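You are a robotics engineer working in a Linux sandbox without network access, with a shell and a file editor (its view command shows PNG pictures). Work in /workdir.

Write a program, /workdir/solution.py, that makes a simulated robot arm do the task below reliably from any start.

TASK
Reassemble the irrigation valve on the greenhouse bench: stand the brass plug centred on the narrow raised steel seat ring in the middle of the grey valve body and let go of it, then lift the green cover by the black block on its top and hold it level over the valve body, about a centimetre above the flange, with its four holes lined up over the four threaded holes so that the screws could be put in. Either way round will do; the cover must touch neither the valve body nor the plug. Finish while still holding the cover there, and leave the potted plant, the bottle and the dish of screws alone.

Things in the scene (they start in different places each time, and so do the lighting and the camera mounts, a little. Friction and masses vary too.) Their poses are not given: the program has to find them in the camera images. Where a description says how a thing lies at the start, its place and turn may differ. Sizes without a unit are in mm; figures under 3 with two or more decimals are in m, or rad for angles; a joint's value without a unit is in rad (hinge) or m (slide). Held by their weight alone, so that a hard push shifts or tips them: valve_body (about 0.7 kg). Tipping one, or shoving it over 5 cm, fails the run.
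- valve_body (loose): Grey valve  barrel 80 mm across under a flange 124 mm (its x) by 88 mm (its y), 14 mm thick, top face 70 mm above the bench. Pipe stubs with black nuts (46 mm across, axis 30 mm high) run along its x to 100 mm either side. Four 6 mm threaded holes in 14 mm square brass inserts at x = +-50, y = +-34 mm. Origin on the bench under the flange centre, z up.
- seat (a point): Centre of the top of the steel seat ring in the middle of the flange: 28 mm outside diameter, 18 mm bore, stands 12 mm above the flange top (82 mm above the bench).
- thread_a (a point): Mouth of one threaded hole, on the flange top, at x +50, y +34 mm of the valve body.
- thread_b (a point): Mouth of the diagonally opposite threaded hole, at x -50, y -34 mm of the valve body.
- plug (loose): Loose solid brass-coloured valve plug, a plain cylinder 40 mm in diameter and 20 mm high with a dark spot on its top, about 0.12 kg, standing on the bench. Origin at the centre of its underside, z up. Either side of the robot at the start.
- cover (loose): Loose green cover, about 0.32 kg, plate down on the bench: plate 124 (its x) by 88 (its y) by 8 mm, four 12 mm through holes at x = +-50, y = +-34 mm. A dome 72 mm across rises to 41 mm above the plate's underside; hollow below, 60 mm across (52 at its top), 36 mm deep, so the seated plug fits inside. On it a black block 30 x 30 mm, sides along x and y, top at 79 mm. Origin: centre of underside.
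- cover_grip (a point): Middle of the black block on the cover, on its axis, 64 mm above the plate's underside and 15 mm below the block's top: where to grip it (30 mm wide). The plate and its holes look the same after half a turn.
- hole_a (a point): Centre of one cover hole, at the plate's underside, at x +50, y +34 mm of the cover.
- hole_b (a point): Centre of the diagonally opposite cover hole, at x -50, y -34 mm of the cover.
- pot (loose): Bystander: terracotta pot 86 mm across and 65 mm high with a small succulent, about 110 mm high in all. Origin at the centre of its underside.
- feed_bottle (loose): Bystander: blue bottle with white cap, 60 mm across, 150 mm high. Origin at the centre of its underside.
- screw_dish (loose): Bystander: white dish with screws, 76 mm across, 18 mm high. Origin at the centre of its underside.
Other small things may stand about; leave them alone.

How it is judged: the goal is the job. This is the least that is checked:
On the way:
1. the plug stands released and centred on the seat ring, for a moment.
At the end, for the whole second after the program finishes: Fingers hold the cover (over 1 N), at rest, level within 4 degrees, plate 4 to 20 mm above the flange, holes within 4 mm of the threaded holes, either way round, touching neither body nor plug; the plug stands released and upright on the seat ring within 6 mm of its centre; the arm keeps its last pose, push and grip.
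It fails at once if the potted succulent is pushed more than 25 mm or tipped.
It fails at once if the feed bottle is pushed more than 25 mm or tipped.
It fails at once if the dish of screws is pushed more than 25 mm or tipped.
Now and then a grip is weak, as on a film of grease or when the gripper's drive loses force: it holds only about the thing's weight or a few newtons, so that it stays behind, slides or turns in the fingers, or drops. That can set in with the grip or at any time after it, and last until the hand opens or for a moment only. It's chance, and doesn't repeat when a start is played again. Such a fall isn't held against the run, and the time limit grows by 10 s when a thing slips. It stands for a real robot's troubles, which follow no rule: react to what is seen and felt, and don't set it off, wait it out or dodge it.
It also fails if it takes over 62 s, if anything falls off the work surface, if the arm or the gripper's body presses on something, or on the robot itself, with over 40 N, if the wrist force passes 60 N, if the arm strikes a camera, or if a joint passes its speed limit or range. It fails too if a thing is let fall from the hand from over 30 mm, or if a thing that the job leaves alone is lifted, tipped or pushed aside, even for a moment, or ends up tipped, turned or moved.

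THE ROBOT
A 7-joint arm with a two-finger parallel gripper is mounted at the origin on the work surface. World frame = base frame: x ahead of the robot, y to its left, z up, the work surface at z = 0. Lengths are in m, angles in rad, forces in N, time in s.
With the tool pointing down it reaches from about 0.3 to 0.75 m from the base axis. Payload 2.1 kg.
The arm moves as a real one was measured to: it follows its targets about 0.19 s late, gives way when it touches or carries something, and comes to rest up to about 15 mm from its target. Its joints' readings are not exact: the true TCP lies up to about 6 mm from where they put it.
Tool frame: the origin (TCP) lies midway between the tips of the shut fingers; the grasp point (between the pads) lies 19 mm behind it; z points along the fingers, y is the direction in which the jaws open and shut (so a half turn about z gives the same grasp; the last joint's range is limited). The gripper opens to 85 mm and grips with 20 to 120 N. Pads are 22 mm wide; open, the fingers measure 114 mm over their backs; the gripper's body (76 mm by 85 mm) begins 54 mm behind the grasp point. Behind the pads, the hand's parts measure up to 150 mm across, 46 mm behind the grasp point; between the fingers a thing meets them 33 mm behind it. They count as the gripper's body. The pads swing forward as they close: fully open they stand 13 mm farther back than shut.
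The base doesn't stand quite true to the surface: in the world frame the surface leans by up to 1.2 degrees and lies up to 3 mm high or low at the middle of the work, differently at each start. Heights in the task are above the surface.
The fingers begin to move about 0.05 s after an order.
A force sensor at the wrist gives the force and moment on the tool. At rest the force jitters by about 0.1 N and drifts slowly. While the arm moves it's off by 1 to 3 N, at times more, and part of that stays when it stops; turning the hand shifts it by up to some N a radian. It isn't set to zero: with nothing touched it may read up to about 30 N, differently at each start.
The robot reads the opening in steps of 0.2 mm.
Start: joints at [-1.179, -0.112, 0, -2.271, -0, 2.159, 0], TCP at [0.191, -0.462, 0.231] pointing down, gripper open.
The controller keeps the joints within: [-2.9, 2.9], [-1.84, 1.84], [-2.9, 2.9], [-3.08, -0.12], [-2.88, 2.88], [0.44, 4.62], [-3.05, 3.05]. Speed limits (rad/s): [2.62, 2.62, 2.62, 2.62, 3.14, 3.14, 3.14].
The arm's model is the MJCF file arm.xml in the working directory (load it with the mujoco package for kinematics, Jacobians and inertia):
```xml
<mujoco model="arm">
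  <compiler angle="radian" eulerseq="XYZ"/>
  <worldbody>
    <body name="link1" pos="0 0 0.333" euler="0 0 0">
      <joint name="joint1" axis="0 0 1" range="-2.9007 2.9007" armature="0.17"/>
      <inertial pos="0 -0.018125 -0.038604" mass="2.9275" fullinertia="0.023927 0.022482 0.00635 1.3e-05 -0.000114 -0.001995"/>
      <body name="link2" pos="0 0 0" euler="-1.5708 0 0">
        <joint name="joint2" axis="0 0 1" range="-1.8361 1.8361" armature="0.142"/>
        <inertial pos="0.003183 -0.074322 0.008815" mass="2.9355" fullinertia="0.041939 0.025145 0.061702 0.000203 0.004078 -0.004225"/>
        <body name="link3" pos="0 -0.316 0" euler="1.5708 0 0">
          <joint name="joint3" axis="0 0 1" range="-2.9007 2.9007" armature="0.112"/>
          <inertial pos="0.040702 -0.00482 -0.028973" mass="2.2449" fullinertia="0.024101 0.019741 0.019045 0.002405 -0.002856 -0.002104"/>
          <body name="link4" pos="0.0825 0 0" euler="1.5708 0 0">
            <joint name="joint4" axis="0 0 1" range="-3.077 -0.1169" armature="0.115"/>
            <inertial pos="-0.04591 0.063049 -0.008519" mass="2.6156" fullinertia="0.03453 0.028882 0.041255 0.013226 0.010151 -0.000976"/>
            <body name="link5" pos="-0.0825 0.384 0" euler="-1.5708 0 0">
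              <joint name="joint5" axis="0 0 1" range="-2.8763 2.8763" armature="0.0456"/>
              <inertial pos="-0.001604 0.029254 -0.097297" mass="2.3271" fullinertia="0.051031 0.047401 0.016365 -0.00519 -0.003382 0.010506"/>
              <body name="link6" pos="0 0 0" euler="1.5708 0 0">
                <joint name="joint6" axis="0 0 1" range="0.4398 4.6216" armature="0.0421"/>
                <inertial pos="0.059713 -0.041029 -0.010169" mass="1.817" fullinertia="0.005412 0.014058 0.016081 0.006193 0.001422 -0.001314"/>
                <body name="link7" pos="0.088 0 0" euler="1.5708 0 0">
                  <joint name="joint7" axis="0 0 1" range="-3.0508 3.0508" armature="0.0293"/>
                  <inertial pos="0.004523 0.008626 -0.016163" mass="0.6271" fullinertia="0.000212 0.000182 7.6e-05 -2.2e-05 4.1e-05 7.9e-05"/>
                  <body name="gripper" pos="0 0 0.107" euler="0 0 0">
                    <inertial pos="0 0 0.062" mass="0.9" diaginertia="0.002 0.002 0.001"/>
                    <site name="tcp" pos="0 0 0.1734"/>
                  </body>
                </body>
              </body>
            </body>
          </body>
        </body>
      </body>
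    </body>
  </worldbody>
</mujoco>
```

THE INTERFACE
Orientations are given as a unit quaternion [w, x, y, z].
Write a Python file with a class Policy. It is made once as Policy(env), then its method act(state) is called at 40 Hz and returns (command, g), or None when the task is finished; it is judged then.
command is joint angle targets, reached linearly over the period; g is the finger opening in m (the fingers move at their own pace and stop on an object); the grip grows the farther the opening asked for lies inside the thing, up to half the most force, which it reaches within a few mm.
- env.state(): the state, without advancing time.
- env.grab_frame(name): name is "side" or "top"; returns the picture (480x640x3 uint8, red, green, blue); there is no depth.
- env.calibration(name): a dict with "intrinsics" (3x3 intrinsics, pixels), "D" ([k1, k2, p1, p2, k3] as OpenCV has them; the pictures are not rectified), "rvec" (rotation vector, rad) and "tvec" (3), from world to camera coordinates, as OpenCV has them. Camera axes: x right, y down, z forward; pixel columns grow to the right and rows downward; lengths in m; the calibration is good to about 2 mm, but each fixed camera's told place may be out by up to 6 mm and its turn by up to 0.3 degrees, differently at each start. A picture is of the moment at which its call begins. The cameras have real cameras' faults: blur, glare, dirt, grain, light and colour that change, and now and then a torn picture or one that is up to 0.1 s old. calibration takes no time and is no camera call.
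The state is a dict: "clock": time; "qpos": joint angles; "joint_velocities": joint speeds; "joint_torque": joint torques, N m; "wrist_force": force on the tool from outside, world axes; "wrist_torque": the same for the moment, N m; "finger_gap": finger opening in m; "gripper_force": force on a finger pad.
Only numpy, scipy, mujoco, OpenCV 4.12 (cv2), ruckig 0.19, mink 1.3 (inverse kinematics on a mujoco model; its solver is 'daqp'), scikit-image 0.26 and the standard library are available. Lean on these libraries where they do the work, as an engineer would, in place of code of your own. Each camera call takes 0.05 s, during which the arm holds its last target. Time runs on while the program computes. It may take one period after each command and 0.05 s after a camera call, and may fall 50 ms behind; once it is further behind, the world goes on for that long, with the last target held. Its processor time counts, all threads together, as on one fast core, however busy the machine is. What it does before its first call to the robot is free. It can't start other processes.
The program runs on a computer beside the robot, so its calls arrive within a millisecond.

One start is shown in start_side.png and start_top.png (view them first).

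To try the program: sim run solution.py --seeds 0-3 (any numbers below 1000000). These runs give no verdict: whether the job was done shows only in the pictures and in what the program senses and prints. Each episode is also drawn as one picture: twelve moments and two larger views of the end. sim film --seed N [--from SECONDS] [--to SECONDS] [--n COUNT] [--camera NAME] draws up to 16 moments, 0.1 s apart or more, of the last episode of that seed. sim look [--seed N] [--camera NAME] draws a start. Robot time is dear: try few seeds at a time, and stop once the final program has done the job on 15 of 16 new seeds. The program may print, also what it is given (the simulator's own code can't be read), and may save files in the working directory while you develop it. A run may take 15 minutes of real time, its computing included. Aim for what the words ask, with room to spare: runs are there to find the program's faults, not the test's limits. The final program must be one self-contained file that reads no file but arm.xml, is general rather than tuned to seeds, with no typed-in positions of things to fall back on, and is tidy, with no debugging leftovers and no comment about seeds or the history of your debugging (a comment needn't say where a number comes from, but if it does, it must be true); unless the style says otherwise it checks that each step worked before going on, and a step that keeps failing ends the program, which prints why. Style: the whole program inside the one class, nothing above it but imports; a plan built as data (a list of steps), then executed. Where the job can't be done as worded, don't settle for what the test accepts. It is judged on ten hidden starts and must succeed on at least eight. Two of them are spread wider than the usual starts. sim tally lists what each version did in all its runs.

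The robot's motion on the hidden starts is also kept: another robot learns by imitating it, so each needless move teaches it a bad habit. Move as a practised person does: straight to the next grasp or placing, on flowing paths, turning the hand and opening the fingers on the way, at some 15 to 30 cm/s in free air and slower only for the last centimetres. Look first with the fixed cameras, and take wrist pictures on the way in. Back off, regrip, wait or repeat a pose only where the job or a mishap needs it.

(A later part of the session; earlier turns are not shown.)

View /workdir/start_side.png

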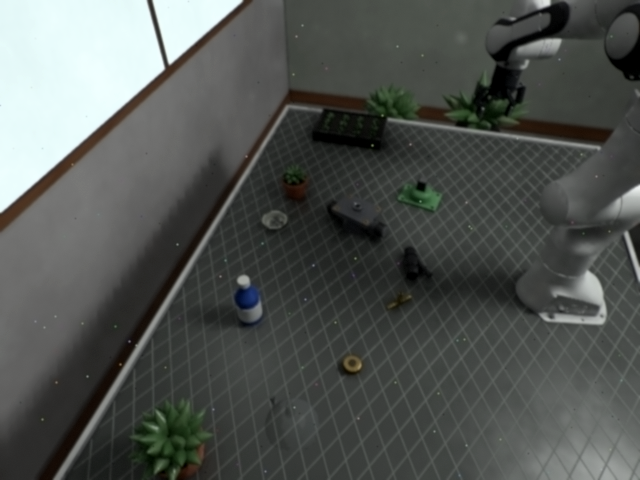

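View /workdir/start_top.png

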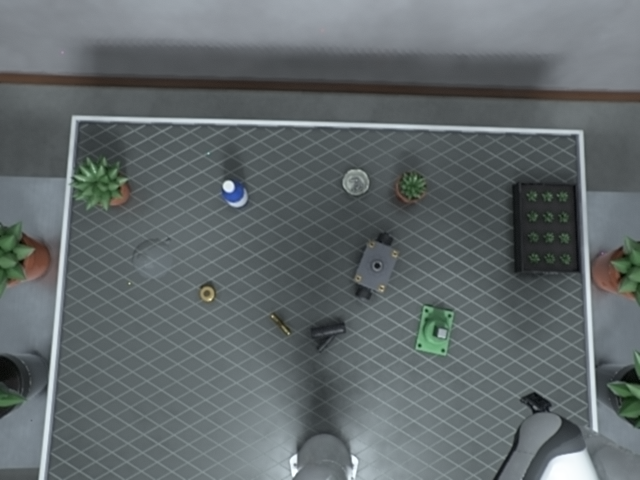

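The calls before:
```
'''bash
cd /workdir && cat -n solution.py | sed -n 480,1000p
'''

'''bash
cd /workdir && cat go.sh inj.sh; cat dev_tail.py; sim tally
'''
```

```text
   480	        span = np.hypot(*(goal - start)[:2])
   481	        if span < 0.015 and abs(goal[5] - start[5]) < 0.3:
   482	            return (yield from self.shift(goal, 0.15, firm))
   483	        axis = np.r_[self.frame(goal)[:3, 2], 0, 0, 0]
   484	        corner = 0.15 / max(span, 0.45)
   485	        sideways = np.r_[start[1] - goal[1], goal[0] - start[0], 0, 0, 0, 0] / max(span, 0.1)
   486	        for higher, swerve, steep in itertools.product(np.arange(0, 0.2, 0.015), (0, 0.035, -0.035), (False, True)):
   487	            a, b = start + leave * self.UP, goal + arrive * axis
   488	            cruise = b[2] + higher
   489	            between = [a + f * (b - a) + swerve * sideways for f in (corner, 0.5, 1 - corner)]
   490	            for p in between:
   491	                p[2] = max(p[2], cruise)
   492	                p[:2] *= max(1.0, self.INNER_REACH / np.hypot(*p[:2]))
   493	            for p in (a, b):
   494	                p[2] = max(p[2], cruise - 0.01)
   495	            rise = [(start + a) / 2] * steep + [a] if leave else []
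   496	            fall = [b, (b + goal) / 2] if arrive else []
   497	            path = self.spline([start, *rise, *between, *fall, goal])
   498	            gaps = self.clearances(path(np.linspace(0, 1, 80)))
   499	            if (gaps >= np.minimum(np.minimum(gaps[0], gaps[-1]) - 0.003, 0.02)).all():
   500	                break
   501	        yield from self.follow(path, 0.26, firm)
   502	
   503	    def shift(self, goal, speed, firm=True):
   504	        """A short move down or up that does its sideways part at the upper end."""
   505	        start = self.commanded()
   506	        lower = goal if goal[2] < start[2] else start
   507	        lined = [np.r_[lower[:2], start[2] + f * (goal[2] - start[2]), lower[3:]] for f in (0.33, 0.67)]
   508	        yield from self.follow(self.spline([start, *lined, goal]), speed, firm)
   509	
   510	    def touch_down(self, goal, doubt, firm=True):
   511	        """Lower the load onto a surface expected at goal, creeping from `doubt` above it. True if felt."""
   512	        start, beyond = self.commanded(), 0.012
   513	        lined = np.r_[goal[:2], (start[2] + goal[2]) / 2, goal[3:]]
   514	        ahead = [goal - f * beyond * self.UP for f in (0, 0.5, 1)]
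   515	        path = self.spline([start, (start + 2 * lined) / 3, lined, *ahead])
   516	        return (yield from self.follow(path, 0.06, firm, creep=doubt + beyond))
   517	
   518	    def follow(self, path, speed, firm=True, creep=0.0):
   519	        """Run along a path, braking if something is hit or the load is lost or (with `firm`) weakly held.
   520	
   521	        With `creep`, that much of the end is taken slowly and a light touch from
   522	        below ends the move; the result tells whether it did.
   523	        """
   524	        u = np.linspace(0, 1, 400)
   525	        s = np.r_[0, np.cumsum(np.linalg.norm(np.diff(path(u), axis=0) * [1, 1, 1, 0.2, 0.2, 0.2], axis=1))]
   526	        timer, now, then = ruckig.Ruckig(1, self.DT), ruckig.InputParameter(1), ruckig.OutputParameter(1)
   527	        now.target_position, now.max_velocity = [s[-1]], [speed]
   528	        now.max_acceleration, now.max_jerk = [0.6 if speed > 0.1 else 0.3], [3.0]
   529	        offsets = self.x[self.at["joints"]]
   530	        self.ik.update(self.trail[-1] + offsets)
   531	        rest, touches, trouble, result = self.force.copy(), 0, None, ruckig.Result.Working
   532	        while result == ruckig.Result.Working:
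   533	            if creep and s[-1] - now.current_position[0] < creep + 0.003:
   534	                now.max_velocity = [0.018]
   535	            result = timer.update(now, then)
   536	            then.pass_to_input(now)
   537	            self.reference = self.solve_joints(path(np.interp(now.current_position[0], s, u))) - offsets
   538	            yield
   539	            push = self.force - rest
   540	            rest += 0.02 * push
   541	            touches = touches + 1 if push[2] > (1.4 if now.current_velocity[0] < 0.025 else 2.8) else 0
   542	            if creep and (touches == 2 or push[2] > 8) and not trouble:
   543	                self.stay_here()
   544	                return True
   545	            if np.linalg.norm(push) > 15:
   546	                self.stay_here()
   547	                raise self.Mishap("the hand ran into something", look="scene")
   548	            trouble = self.grip_trouble(firm) or trouble
   549	            if trouble:
   550	                now.control_interface = ruckig.ControlInterface.Velocity
   551	                now.max_acceleration, now.max_jerk = [1.2], [10.0]
   552	        if trouble:
   553	            raise self.Mishap(trouble)
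   554	        return False
   555	
   556	    def solve_joints(self, pose):
   557	        self.reach.set_target(mink.SE3.from_matrix(self.frame(pose) @ self.DOWN))
   558	        for _ in range(2):
   559	            change = mink.solve_ik(self.ik, [self.reach, self.elbow], 1.0, "daqp", damping=1e-6)
   560	            self.ik.integrate_inplace(change, 1.0)
   561	        return self.ik.q
   562	
   563	    def settle(self, tolerance, limit):
   564	        """Let the arm, which follows late, arrive at its reference."""
   565	        for _ in range(round(limit / self.DT)):
   566	            yield
   567	            off = self.hand(self.x, self.state["qpos"]) - self.hand(self.x, self.reference)
   568	            error = np.linalg.norm(off[:3, 3]) + 0.04 * np.linalg.norm(off[:3, 0])
   569	            if error < tolerance and abs(self.state["joint_velocities"]).max() < 0.015:
   570	                return
   571	
   572	    def open_fingers(self, opening):
   573	        self.opening = opening
   574	        for _ in range(30):
   575	            if self.state["finger_gap"] > opening - 0.003:
   576	                return
   577	            yield
   578	
   579	    def close_fingers(self, width):
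   580	        """Close briskly, then gently, since the pads swing towards the bench as they shut."""
   581	        while self.opening > width - 0.009:
   582	            gentle = width - 0.004 < self.opening < width + 0.012
   583	            self.opening -= (0.045 if gentle else 0.12) * self.DT
   584	            yield
   585	        for _ in range(10):
   586	            yield
   587	            if self.state["gripper_force"] > 1.5 * self.FIRM_GRIP:
   588	                break
   589	        yield
   590	
   591	    def stay_here(self):
   592	        self.reference = np.array(self.state["qpos"])
   593	        self.trail = [self.reference] * (self.DELAY_TICKS + 1)
   594	
   595	    def servo(self):
   596	        """Joint targets that make the soft, late arm track the reference."""
   597	        self.trail = self.trail[1:] + [self.reference]
   598	        q0, q1, q2 = self.trail[-3:]
   599	        velocity, acceleration = (q2 - q1) / self.DT, (q2 - 2 * q1 + q0) / self.DT ** 2
   600	        error = self.trail[0] - self.state["qpos"]
   601	        self.integral = np.clip(self.integral + 3.0 * self.DT * error, -0.05, 0.05)
   602	        self.sliding = np.clip(self.sliding + self.DT * (1000 * velocity + 2000 * error), -1, 1)
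   603	
   604	        self.data.qpos[:] = q2
   605	        mujoco.mj_forward(self.model, self.data)
   606	        J, torque = np.zeros((6, 7)), np.zeros(7)
   607	        mujoco.mj_jacBody(self.model, self.data, J[:3], J[3:], self.model.body("gripper").id)
   608	        mujoco.mj_mulM(self.model, self.data, torque, acceleration)
   609	        stiffness, damping = (np.diag(joint) + J.T * tool @ J for joint, tool in (self.STIFFNESS, self.DAMPING))
   610	        torque += damping @ (velocity + acceleration * self.DT / 2) + self.FRICTION * self.sliding
   611	        if self.held:
   612	            torque += J[2] * self.GRASPS[self.held]["weight"]
   613	        target = q2 + 0.6 * error + self.integral + np.linalg.solve(stiffness, torque)
   614	        return np.clip(target, self.model.jnt_range[:, 0] + 0.03, self.model.jnt_range[:, 1] - 0.03)
   615	
   616	    # ------------------------------------------------------ geometry and the filter
   617	
   618	    @staticmethod
   619	    def wrap(angle):
   620	        return (angle + np.pi) % (2 * np.pi) - np.pi
   621	
   622	    @staticmethod
   623	    def frame(pose):
   624	        c, s = np.cos(pose[5]), np.sin(pose[5])
   625	        T = np.eye(4)
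   626	        T[:3, :3] = cv2.Rodrigues(np.array([pose[3], pose[4], 0.0]))[0] @ [[c, -s, 0], [s, c, 0], [0, 0, 1]]
   627	        T[:3, 3] = pose[:3]
   628	        return T
   629	
   630	    @staticmethod
   631	    def pose(T):
   632	        tilt = np.array([-T[1, 2], T[0, 2]]) / np.sinc(np.arccos(min(T[2, 2], 1.0)) / np.pi)
   633	        return np.r_[T[:3, 3], tilt, np.arctan2(T[1, 0] - T[0, 1], T[0, 0] + T[1, 1])]
   634	
   635	    @staticmethod
   636	    def apply(T, points):
   637	        return points @ T[:3, :3].T + T[:3, 3]
   638	
   639	    @staticmethod
   640	    def disc(radius, z, at=(0, 0)):
   641	        angles = np.linspace(0, 2 * np.pi, 24, endpoint=False)
   642	        return np.c_[at[0] + radius * np.cos(angles), at[1] + radius * np.sin(angles), np.full(24, z)]
   643	
   644	    @classmethod
   645	    def prism(cls, radius, low, high, at=(0, 0)):
   646	        return np.r_[cls.disc(radius, low, at), cls.disc(radius, high, at)]
   647	
   648	    def bench(self, x):
   649	        height, about_x, about_y = x[self.at["bench"]]
   650	        return self.frame([0, 0, height + 0.5 * about_y, about_x, about_y, 0])
   651	
   652	    def hand(self, x, q):
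   653	        self.data.qpos[:] = q + x[self.at["joints"]]
   654	        mujoco.mj_kinematics(self.model, self.data)
   655	        T = np.eye(4)
   656	        T[:3, :3], T[:3, 3] = self.data.site_xmat[0].reshape(3, 3), self.data.site_xpos[0]
   657	        return T @ self.DOWN
   658	
   659	    def part(self, name, x):
   660	        if name == self.held:
   661	            return self.hand(x, self.state["qpos"]) @ self.frame(x[self.at["grip"]])
   662	        return self.bench(x) @ self.frame(x[self.at[name]])
   663	
   664	    def eye(self, cam):
   665	        return -cv2.Rodrigues(self.cameras[cam]["rvec"])[0].T @ self.cameras[cam]["tvec"]
   666	
   667	    def project(self, cam, points, x):
   668	        told, error = self.cameras[cam], x[self.at[cam]]
   669	        p = (points @ cv2.Rodrigues(told["rvec"])[0].T + told["tvec"] + error[3:6]) @ cv2.Rodrigues(error[:3])[0].T
   670	        n = p[:, :2] / p[:, 2:]
   671	        r2 = (n * n).sum(1, keepdims=True)
   672	        K, D = told["intrinsics"], told["D"]
   673	        return n * (1 + r2 * (D[0] + r2 * (D[1] + r2 * D[4]))) * (1 + error[6]) * K.diagonal()[:2] + K[:2, 2]
   674	
   675	    def forget(self, block, value, sigma):
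   676	        i = self.at[block]
   677	        self.x[i], self.P[i], self.P[:, i] = value, 0, 0
   678	        self.P[i, i] = np.square(sigma)
   679	
   680	    def spread(self, block):
   681	        return np.sqrt(self.P.diagonal()[self.at[block]])
   682	
   683	    def doubt(self, block, sigma):
   684	        i = self.at[block][:len(sigma)]
   685	        self.P[i, i] += np.square(sigma)
   686	
   687	    def update(self, residual, sigma, blocks, gate=np.inf):
   688	        """Kalman update towards residual(x) = 0; refused if its chi-square passes the gate."""
   689	        x = self.x
   690	        for _ in range(2):
   691	            r = residual(x)
   692	            H = np.zeros((len(r), len(x)))
   693	            for k in np.concatenate([self.at[b] for b in blocks]):
   694	                nudged = x.copy()
   695	                nudged[k] += 1e-6
   696	                H[:, k] = (residual(nudged) - r) / 1e-6
   697	            S = H @ self.P @ H.T + np.diag(np.broadcast_to(np.square(sigma), r.shape))
   698	            gain = np.linalg.solve(S, H @ self.P).T
   699	            surprise = r + H @ (self.x - x)
   700	            x = self.x - gain @ surprise
   701	        if surprise @ np.linalg.solve(S, surprise) > gate:
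   702	            return False
   703	        self.x, self.P = x, self.P - gain @ S @ gain.T
   704	        return True
   705	
   706	    # -------------------------------------------------------------------- vision
   707	
   708	    def photograph(self, cam):
   709	        """The median of three pictures, as channels in which the bench is grey and 1 bright."""
   710	        a = self.env.grab_frame(cam)
   711	        self.state = self.env.state()
   712	        b, c = self.env.grab_frame(cam), self.env.grab_frame(cam)
   713	        image = np.maximum(np.minimum(a, b), np.minimum(np.maximum(a, b), c)).astype(np.float32)
   714	        spots = self.project(cam, np.mgrid[0.3:0.7:20j, -0.35:0.35:30j, 0:0:1j].reshape(3, -1).T, self.x)
   715	        col, row = np.clip(spots.astype(int), 0, [639, 479]).T
   716	        bench = image[row, col] + 1
   717	        white = np.median(bench / bench.mean(1, keepdims=True), 0) * np.median(bench)
   718	        return cv2.transform(image, self.CHANNELS / white)
   719	
   720	    def plan_view(self, cam, view, height, step):
   721	        """A view resampled onto a level grid above the bench; also the grid's x and y."""
   722	        grid = np.mgrid[0.15:0.88:step, -0.55:0.55:step].transpose(1, 2, 0)
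   723	        points = np.c_[grid.reshape(-1, 2), np.full(grid[..., 0].size, height)]
   724	        pixels = self.project(cam, self.apply(self.bench(self.x), points), self.x).reshape(grid.shape)
   725	        return cv2.remap(view, pixels.astype(np.float32), None, cv2.INTER_LINEAR, borderMode=cv2.BORDER_REPLICATE), grid
   726	
   727	    def likeness(self, name, flat, step):
   728	        """Yields (yaw, map of how well the part matches a plan view at that yaw)."""
   729	        if name == "valve":
   730	            brass = flat[..., 1] / (cv2.blur(flat[..., 0], (9, 9)) + 0.3)
   731	            spots = np.pad(cv2.GaussianBlur(brass, (0, 0), 1.5) - cv2.GaussianBlur(brass, (0, 0), 4), 25)
   732	            for yaw in np.radians(np.arange(-90, 90, 3)):
   733	                inserts = np.round(self.apply(self.frame([0, 0, 0, 0, 0, yaw]), self.HOLES) / step).astype(int) + 25
   734	                yield yaw, np.minimum.reduce([spots[i:i + len(flat), j:j + flat.shape[1]] for i, j, _ in inserts])
   735	        elif name == "cover":
   736	            green = np.clip(flat[..., 2] / (flat[..., 0] + 0.2), 0, 0.2)
   737	            a, b = np.mgrid[-18:19, -18:19] * step
   738	            for yaw in np.radians(np.arange(-90, 90, 7.5)):
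   739	                c, s = np.cos(yaw), np.sin(yaw)
   740	                out = np.maximum(abs(c * a + s * b) - 0.062, abs(c * b - s * a) - 0.044)
   741	                inner, outer = (out < 0) & (out > -0.015), (out > 0) & (out < 0.015)
   742	                yield yaw, cv2.filter2D(green, -1, inner / inner.sum() - outer / outer.sum())
   743	        else:
   744	            brass = np.clip(flat[..., 1] / (flat[..., 0] + 0.2), 0, 0.3)
< truncated lines 266-274 >
...ose, at one of these heights and perhaps near a spot, that best matches all the views."""
   754	        step = 0.005 if name == "cover" else 0.003
   755	        face = self.drawings[name][1][0, 2]
   756	        best = []
   757	        for z in heights:
   758	            flats = [self.plan_view(cam, view, z + face, step) for cam, view in views.items()]
   759	            grid = flats[0][1]
   760	            allowed = True if near is None else np.linalg.norm(grid - near, axis=2) < 0.1
   761	            for maps in zip(*(self.likeness(name, flat, step) for flat, _ in flats)):
   762	                score = sum(m for _, m in maps) * allowed
   763	                k = np.unravel_index(score.argmax(), score.shape)
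   764	                best.append((score[k], *grid[k], z, 0, 0, maps[0][0]))
   765	        return np.array(max(best)[1:])
   766	
   767	    def find_bystanders(self, view):
   768	        """The bottle is the bluest disc, the plant the greenest beside the cover, the dish the brightest."""
   769	        step, view, self.places = 0.005, view.copy(), {}
   770	        for name in ("cover", "valve", "plug"):
   771	            points = np.concatenate([p for _, p in self.drawings[name][0]]) * [1.15, 1.15, 1]
   772	            outline = self.project("top", self.apply(self.part(name, self.x), points), self.x)
   773	            cv2.fillConvexPoly(view, cv2.convexHull(outline.round().astype(np.int32)), (1, 0, 0))
   774	        for name, height, radius, colour in (("bottle", 0.10, 0.025, [0, -1, 0]), ("pot", 0.08, 0.035, [0, 0, 1]),
   775	                                             ("dish", 0.015, 0.035, [1, 0, 0])):
   776	            flat, grid = self.plan_view("top", view, height, step)
   777	            r = np.hypot(*np.mgrid[-12:13, -12:13]) * step
   778	            inner, outer = r < radius, (r > radius + 0.008) & (r < radius + 0.025)
   779	            score = cv2.filter2D(flat @ np.float32(colour), -1, inner / inner.sum() - outer / outer.sum())
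   780	            score[(grid[..., 0] < 0.3) | (abs(grid[..., 1]) > 0.48)] = 0
   781	            for place in self.places.values():
   782	                score[np.linalg.norm(grid - place, axis=2) < 0.06] = 0
   783	            self.places[name] = grid[np.unravel_index(score.argmax(), score.shape)]
   784	
   785	    def refind(self, name, views):
   786	        """Locate a part that may have fallen onto the bench or the valve."""
   787	        pose = self.search(name, views, [0.0, 0.025, 0.05, self.FLANGE, self.SEAT])
   788	        near_valve = np.hypot(*(pose - self.x[self.at["valve"]])[:2]) < (0.17 if name == "cover" else 0.12)
   789	        pose[2] *= near_valve
   790	        for _ in range(3 if pose[2] else 1):
   791	            self.forget(name, pose, self.STANDING)
   792	            if pose[2]:
   793	                self.doubt(name, [0, 0, 0.02, 0.2, 0.2] if name == "cover" else [0, 0, 0.02])
   794	            seen = [self.locate(name, cam, view) for cam, view in views.items()]
   795	            pose = self.x[self.at[name]]
   796	        if not (all(seen) if pose[2] > 0.01 else seen[0]):
   797	            raise self.Mishap(f"cannot make out the {name}")
   798	
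   799	    def plug_upright(self, cam, view):
   800	        """Whether the dark spot shows on the plug's top."""
   801	        T = self.part("plug", self.x)
   802	        rings = np.float32([self.project(cam, self.apply(T, self.disc(r, self.PLUG_HEIGHT)), self.x)
   803	                            for r in (0.004, 0.0145)])
   804	        spot, rim = np.median(cv2.remap(view[..., 0], rings, None, cv2.INTER_LINEAR), axis=1)
   805	        return spot < 0.85 * rim
   806	
   807	    def make_drawings(self):
   808	        """Per part: its convex pieces (region, points) in drawing order, and four marks on its face."""
   809	        disc, prism = self.disc, self.prism
   810	
   811	        def rect(w, d, z, at=(0, 0)):
   812	            return np.c_[self.CORNERS * [w / 2, d / 2] + at[:2], np.full(4, z)]
   813	
   814	        def plate(bottom, top):
   815	            low, high = rect(0.124, 0.088, bottom), rect(0.124, 0.088, top)
   816	            return [(self.WALL + k, np.r_[low[[k - 1, k]], high[[k - 1, k]]]) for k in range(4)] + [(self.FACE, high)]
   817	
   818	        cover = plate(0, 0.008) + [(self.DETAIL, disc(0.005, 0.008, h)) for h in self.HOLES]
   819	        cover += [(self.CURVED, np.r_[prism(0.036, 0.008, 0.025), disc(0.028, 0.041)]),
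   820	                  (self.HIDDEN, np.r_[rect(0.03, 0.03, 0.041), rect(0.03, 0.03, 0.079)])]
   821	        valve = plate(self.FLANGE - 0.014, self.FLANGE)
   822	        valve += [(self.DETAIL + k, rect(0.014, 0.014, self.FLANGE, h)) for k, h in enumerate(self.HOLES)]
   823	        valve += [(self.DETAIL + 4, disc(0.003, self.FLANGE, h)) for h in self.HOLES]
   824	        valve += [(self.CURVED, prism(0.014, self.FLANGE, self.SEAT)),
   825	                  (self.DETAIL + 5, disc(0.009, self.SEAT))]
   826	        plug = [(self.WALL, prism(0.02, 0, 0.02)), (self.FACE, disc(0.02, 0.02)),
   827	                (self.DETAIL, disc(0.009, 0.021))]
   828	        return {"valve": (valve, rect(0.1, 0.068, self.FLANGE)), "cover": (cover, rect(0.1, 0.068, 0.008)),
   829	                "plug": (plug, rect(0.02, 0.02, 0.02))}
   830	
   831	    def occluders(self, name, cam):
   832	        """Convex point sets of the hand and of the things that may hide a part from a camera."""
   833	        def box(xs, ys, zs):
   834	            return np.array(np.meshgrid(xs, ys, zs)).reshape(3, -1).T
   835	
   836	        half = self.state["finger_gap"] / 2
   837	        hand = [np.r_[box([-0.018, 0.018], [-0.035, 0.035], [0.08]), self.prism(0.038, 0.11, 0.18)],
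   838	                self.prism(0.05, 0.18, 0.4)]
   839	        for side in (-1, 1):
   840	            hand.append(box([-0.011, 0.011], side * np.array([half + 0.001, half + 0.012]), [0.003, 0.04]))
   841	            hand.append(np.r_[box([-0.014, 0.014], side * np.array([half + 0.004, half + 0.02]), [0.04]),
   842	                              box([-0.018, 0.018], side * np.array([0.02, 0.066]), [0.08, 0.1])])
   843	        T = self.hand(self.x, self.state["qpos"])
   844	        shapes = [self.apply(T, points) for points in hand]
   845	        eye, target = self.eye(cam), self.part(name, self.x)[:3, 3]
   846	        for other in self.BULK.keys() - {name, self.held}:
   847	            for x, y, r, top in self.bulk(other):
   848	                nearer = cam == "top" or np.hypot(*(eye[:2] - [x, y])) < np.hypot(*(eye - target)[:2])
   849	                if nearer and top > target[2] + self.drawings[name][1][0, 2] + 0.005:
   850	                    shapes.append(self.prism(r, top - 0.02 if other == "plug" else 0, top, (x, y)))
   851	        return shapes
   852	
   853	    def lookalikes(self, name):
   854	        """Convex point sets of things of the part's own colour that may show behind it."""
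   855	        if name == "cover":
   856	            x, y, r, top = self.bulk("pot")[0]
   857	            return [self.prism(r, top - 0.05, top, (x, y))]
   858	        if name == "valve":
   859	            return [self.apply(self.part("plug", self.x), self.prism(0.022, 0, self.PLUG_HEIGHT))]
   860	        valve = self.part("valve", self.x)
   861	        return [self.apply(valve, self.prism(0.01, self.FLANGE, self.FLANGE, hole)) for hole in self.HOLES]
   862	
   863	    def locate(self, name, cam, view, gate=30, least=0.7):
   864	        """Fit a part's drawing to a view and, if the match is good, give it to the filter."""
   865	        blocks = [cam, "joints", "grip"] if name == self.held else [cam, "bench", name]
   866	        freedom = np.r_[0.01, 0.01, self.spread(blocks[-1])[2:]]
   867	        T, match, unsure = self.fit(name, cam, view, self.part(name, self.x), freedom)
   868	        if not match > least:
   869	            return False
   870	        marks = self.drawings[name][1]
   871	        pixels = self.project(cam, self.apply(T, marks), self.x)
   872	
   873	        def residual(x):
   874	            off = self.project(cam, self.apply(self.part(name, x), marks), x) - pixels
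   875	            return np.r_[off.mean(0), (off - off.mean(0)).ravel()]
   876	
   877	        return self.update(residual, np.hypot(np.repeat(self.FIT_ERROR[name][cam], [2, 8]), unsure), blocks, gate)
   878	
   879	    def fit(self, name, cam, view, T, freedom):
   880	        """Gauss-Newton fit of a part's blurred drawing to a view, starting from frame T.
   881	
   882	        The regions' colours are solved for as well, so the lighting does not matter.
   883	        Returns the frame, the correlation of the part's own colour with the picture,
   884	        and the standard deviation of the fit in pixels.
   885	        """
   886	        pieces, marks = self.drawings[name]
   887	        points = np.concatenate([p for _, p in pieces])
   888	        cuts = np.cumsum([len(p) for _, p in pieces])[:-1]
   889	        count, fine = max(region for region, _ in pieces) + 1, 4
   890	
   891	        def pixels(points, change):
   892	            return self.project(cam, self.apply(T @ self.frame(change), points), self.x)
   893	
   894	        change = np.zeros(6)
   895	        outline = pixels(points, change)
   896	        low = np.maximum(outline.min(0).astype(int) - 11, 0)
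   897	        high = np.minimum(outline.max(0).astype(int) + 12, [640, 480])
   898	        width, height = high - low
   899	        if min(width, height) < 20:
   900	            return T, 0.0, np.inf
   901	        patch = view[low[1]:high[1], low[0]:high[0]].reshape(-1, 3)
   902	        grid = np.c_[np.mgrid[:height, :width][::-1].reshape(2, -1).T + low, np.ones(len(patch))]
   903	        u, v = ((grid[:, :2] - outline.mean(0)) / np.ptp(outline, axis=0)).T
   904	        cell = (np.arange(height * fine)[:, None] // fine * width + np.arange(width * fine) // fine) * count
   905	        hidden = [self.project(cam, shape, self.x) for shape in self.occluders(name, cam)]
   906	        behind = [(self.HIDDEN, self.project(cam, shape, self.x)) for shape in self.lookalikes(name)]
   907	        trust, shade = np.ones_like(patch), np.ones(len(patch))
   908	        walls = slice(self.WALL, self.DETAIL)
   909	
   910	        refined = 0
   911	        for iteration in range(18):
   912	            polygons = list(zip([region for region, _ in pieces], np.split(pixels(points, change), cuts)))
   913	            if name != "plug":
   914	                polygons[:4] = sorted(polygons[:4], key=lambda wall: wall[1][:, 1].mean())
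   915	            labels = np.zeros(cell.shape, np.uint8)
   916	            seen = pixels(marks, change)
   917	            drift = (seen - pixels(marks, np.zeros(6))).mean(0) * (name == self.held)
   918	            for region, polygon in behind + polygons + [(self.HIDDEN, shape + drift) for shape in hidden]:
   919	                corners = np.round(((polygon - low + 0.5) * fine - 0.5) * 16).astype(np.int32)
   920	                cv2.fillConvexPoly(labels, cv2.convexHull(corners), region, shift=4)
   921	            shares = np.bincount((cell + labels).ravel(), minlength=len(patch) * count) / fine ** 2
   922	            shares = shares.astype(np.float32).reshape(height, width, count)
   923	            blurred = [cv2.GaussianBlur(shares, (0, 0), b).reshape(-1, count) for b in self.BLUR[cam]]
   924	            used = (blurred[1][:, self.FACE:].sum(1) > 0.02) & (blurred[0][:, self.HIDDEN] < 0.3)
   925	            if used.sum() < 100:
   926	                return T, 0.0, np.inf
   927	
   928	            motion = np.stack([(pixels(marks, change + e) - seen) / 1e-5 for e in np.eye(6) * 1e-5], -1)
   929	            flow = grid[used] @ np.linalg.lstsq(np.c_[seen, np.ones(4)], motion.reshape(4, 12), rcond=None)[0]
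   930	            information = np.diag(1 / np.square(freedom))
   931	            pull = -information @ change
   932	            if refined >= 2:
   933	                plain = blurred[0][:, self.FACE] ** 12 * trust[:, 0] ** 2
   934	                level = plain @ patch[:, 0] / (plain.sum() + 1e-6) + 1e-6
   935	                lit, amount = (cv2.GaussianBlur(a.reshape(height, width), (0, 0), 2.5).ravel() + 1e-3
   936	                               for a in (plain * patch[:, 0] / level, plain))
   937	                shade = lit / amount
   938	            for channel in range(3) if refined else (1, 2):
   939	                noise = self.NOISE[channel]
   940	                # Walls are darker shades of the face; face and ground may be unevenly lit.
   941	                share = blurred[channel > 0]
   942	                face = share[:, self.FACE] + 0.6 * share[:, walls].sum(1)
   943	                basis = np.c_[share, share[:, 0] * u, share[:, 0] * v, face * (1 - shade) * (channel > 0)]
   944	                basis[:, self.FACE] = face
   945	                basis[:, self.FACE:count] *= shade[:, None]
   946	                ridge = np.r_[np.full(count, 0.01), np.full(2, 0.5 / noise[0] ** 2), 0.01]
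   947	                ridge[walls] = 0.5 / noise[0] ** 2
   948	                if name == "plug" and not refined:
   949	                    basis[:, self.FACE] += 0.6 * share[:, self.DETAIL]
   950	                    ridge[self.WALL:] = 1e6
   951	                sigma = np.sqrt(noise[0] ** 2 + np.square(share[used, :3] * noise[1:]).sum(1))
   952	                weight, A = trust[used, channel] / sigma, basis[used]
   953	                weighted = A.T * weight ** 2
   954	                solver = np.linalg.inv(weighted @ A + np.diag(ridge)) @ weighted
   955	                drawn = basis @ (solver @ patch[used, channel])
   956	                error = patch[used, channel] - drawn[used]
   957	                gy, gx = (g.ravel()[used, None] for g in np.gradient(drawn.reshape(height, width)))
   958	                J = -gx * flow[:, :6] - gy * flow[:, 6:]
   959	                reduced = (J - A @ (solver @ J)).T * (weight / 3) ** 2
   960	                information += reduced @ J
   961	                pull += (J.T * (weight / 3) ** 2) @ error
   962	                if refined >= 2:
   963	                    trust[used, channel] = 1 / np.hypot(1, error / sigma / 2.5)
   964	                if channel == (2 if name == "cover" else 1):
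   965	                    match = np.corrcoef(drawn[used], patch[used, channel])[0, 1]
   966	            step = np.linalg.solve(information, pull)
   967	            change = change + step
   968	            moved = abs(motion @ step).max()
   969	            if refined >= 3 and moved < 0.06:
   970	                break
   971	            refined += bool(refined or moved < 0.3 or iteration >= 7)
   972	        centre = motion.mean(0)
   973	        return T @ self.frame(change), match, np.sqrt((centre @ np.linalg.solve(information, centre.T)).max())
```

```text
(sed 's/if surprise @ np.linalg.solve(S, surprise) > gate/self.chi = surprise @ np.linalg.solve(S, surprise)\n        if self.chi > gate/' solution.py; sed "s/TRUTH_FLAG/${2:-0}/" dev_tail.py; cat ${3:-/dev/null}) > dev.py; sim run dev.py --seeds $1 | grep -v "drawn\|printed"
f=dev_$1_$RANDOM.py
(sed 's/if surprise @ np.linalg.solve(S, surprise) > gate/self.chi = surprise @ np.linalg.solve(S, surprise)\n        if self.chi > gate/' solution.py; sed "s/TRUTH_FLAG/${3:-0}/;s#/workdir/logs#/workdir/ilogs#" dev_tail.py; sed "s/MODE_FLAG/$2/" inj.py) > $f; sim run $f --seeds $1 | grep -v "printed\|^1 run"; rm $f

import pickle, os, time
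np.set_printoptions(precision=2, suppress=True, linewidth=200)
Base = Policy
MM=np.array([1e3,1e3,1e3,57,57,57])
class Policy(Base):
    TRUTH=TRUTH_FLAG
    def __init__(s, env):
        s.log=[]; s.looks=[]; s.chi=0; s.ev=[]; s.depth=0; s.truth={}; s.photos=[]
        super().__init__(env)
    def photograph(s,c):
        v=super().photograph(c); s.photos.append((c,v.astype('f2'),s.state)); return v
    def rec(s,name,*a,**k):
        if s.depth==0: s.ev.append((name,a,k,s.state,len(s.photos)))
        s.depth+=1
        try: return getattr(Base,name)(s,*a,**k)
        finally: s.depth-=1
    def take_hold(s,n): return s.rec('take_hold',n)
    def rest_on_seat(s):
        z=(np.linalg.inv(s.bench(s.x))@s.part('plug',s.x))[2,3]; r=s.rec('rest_on_seat'); print('  contact at %.1f'%(z*1e3)); return r
    def let_go(s,o):
        s.ev.append(('let_go',(o,),{},s.state,len(s.photos))); return super().let_go(o)
    def fit(s,*a):
        r=super().fit(*a); s.match=r[1]; s.chi=-1; return r
    def rel(s,n,x): return s.pose(np.linalg.inv(s.part('valve',x))@s.part(n,x))
    def locate(s,n,c,v,*a,**k):
        x,P=s.x.copy(),s.P.copy(); T0=s.part(n,s.x)
        if s.depth==0 and s.state['clock']>.5: s.ev.append(('locate',(n,c),k,s.state,len(s.photos)))
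        r=super().locate(n,c,v,*a,**k)
        s.looks.append(dict(n=n,c=c,v=v.astype('f2'),x=x,P=P,st=s.state,held=s.held,places=dict(s.places),ok=r))
        if s.state['clock']>.5 or not r:
            print('  %.2f %s %s ok=%d m=%.2f chi=%.1f moved'%(s.state['clock'],n,c,r,s.match,s.chi),(s.part(n,s.x)-T0)[:3,3]*1e3,'rel',s.rel(n,s.x)*MM,'grip',(s.x[s.at['grip']]*MM)[[0,2,5]],'F %.0f'%s.state['gripper_force'])
        return r
    def toptruth(s,n,z):
        v=Base.photograph(s,'top'); V=s.part('valve',s.x); r=s.rel(n,s.x); T0=V@s.frame([r[0],r[1],z,0,0,r[5]])
        T,m,_=s.fit(n,"top",v,T0,np.array([.01,.01,1e-4,1e-3,1e-3,.05])); return s.pose(np.linalg.inv(V)@T),m
    def bring(s,n):
        if n=='cover' and s.TRUTH:
            p,m=s.toptruth('plug',.082); print('  TRUTH plug',p[:2]*1e3,'m=%.2f'%m); s.truth['plug']=(p,m)
        yield from super().bring(n)
    def execute(s):
        yield from super().execute()
        if s.TRUTH and s.held=='cover':
            s.truth['nev']=len(s.ev); s.truth['state']=s.state; a=s.rel('cover',s.x)
            yield from s.touch_down(s.commanded()-np.eye(6)[2]*.011,.02); b=s.rel('cover',s.x)
            for i in range(6): yield
            c=s.rel('cover',s.x)
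            yield from s.let_go(.06)
            yield from s.follow(s.spline([s.commanded(),s.commanded()+[0,0,.05,0,0,0]]),.2)
            g=s.commanded(); g[:3]=[.42,-.3,.25]
            yield from s.travel(g,.03,0)
            yield from s.settle(.002,.3)
            p,m=s.toptruth('cover',.07); t=p-c+a; t[2]=a[2]-b[2]; t[5]=(t[5]+np.pi/2)%np.pi-np.pi/2; s.truth['cover']=t
            print('  TRUTH cover xy',t[:2]*1e3,'gap %.1f yaw %.2f'%(t[2]*1e3,t[5]*57),'m=%.2f'%m,' worst hole %.1f'%(1e3*np.linalg.norm((s.apply(s.frame(t*[1,1,0,0,0,1]),s.HOLES)-s.HOLES),axis=1).max()))
    def act(s,st):
        r=super().act(st)
        if r is None:
            name='/workdir/logs/%d_%d.pkl'%(time.time(),os.getpid())
            pickle.dump(dict(cal=s.cameras,log=s.log,looks=s.looks[:14],x=s.x,P=s.P,ev=s.ev,photos=s.photos[:9],truth=s.truth),open(name,'wb')); print(name)
        else: s.log.append((st,s.trail[0].copy(),r[0],r[1]))
        return r
versions 1-5: 47 runs
version 6, dev.py: 1 runs, on seeds 9; peak wrist force 15 N, highest fall 0 mm, largest shift of a thing to be left alone 0 mm
version 7, dev.py: 7 runs, on seeds 2-8; peak wrist force 13 N, highest fall 0 mm, largest shift of a thing to be left alone 0 mm
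version 8, dev.py: 1 runs, on seeds 10; peak wrist force 6 N, highest fall 0 mm, largest shift of a thing to be left alone 0 mm
version 9, dev_11_18648.py: 1 runs, on seeds 11; peak wrist force 11 N, highest fall 0 mm, largest shift of a thing to be left alone 0 mm
version 10, dev_12_7078.py: 1 runs, on seeds 12; peak wrist force 10 N, highest fall 0 mm, largest shift of a thing to be left alone 0 mm
version 11, dev_13_32246.py: 1 runs, on seeds 13; peak wrist force 6 N, highest fall 84 mm, largest shift of a thing to be left alone 0 mm
version 12, dev_15_28094.py: 1 runs, on seeds 15; peak wrist force 11 N, highest fall 0 mm, largest shift of a thing to be left alone 0 mm
version 13, dev_14_23133.py: 1 runs, on seeds 14; peak wrist force 8 N, highest fall 121 mm, largest shift of a thing to be left alone 0 mm
version 14, dev_18_25339.py: 1 runs, on seeds 18; peak wrist force 5 N, highest fall 0 mm, largest shift of a thing to be left alone 0 mm
version 15, dev_17_11112.py: 1 runs, on seeds 17; peak wrist force 9 N, highest fall 52 mm, largest shift of a thing to be left alone 16 mm
version 16, dev_16_26800.py: 1 runs, on seeds 16; peak wrist force 13 N, highest fall 44 mm, largest shift of a thing to be left alone 0 mm
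version 17, dev_15_22194.py: 1 runs, on seeds 15; peak wrist force 7 N, highest fall 51 mm, largest shift of a thing to be left alone 0 mm
The program as it stands hasn't run.
```

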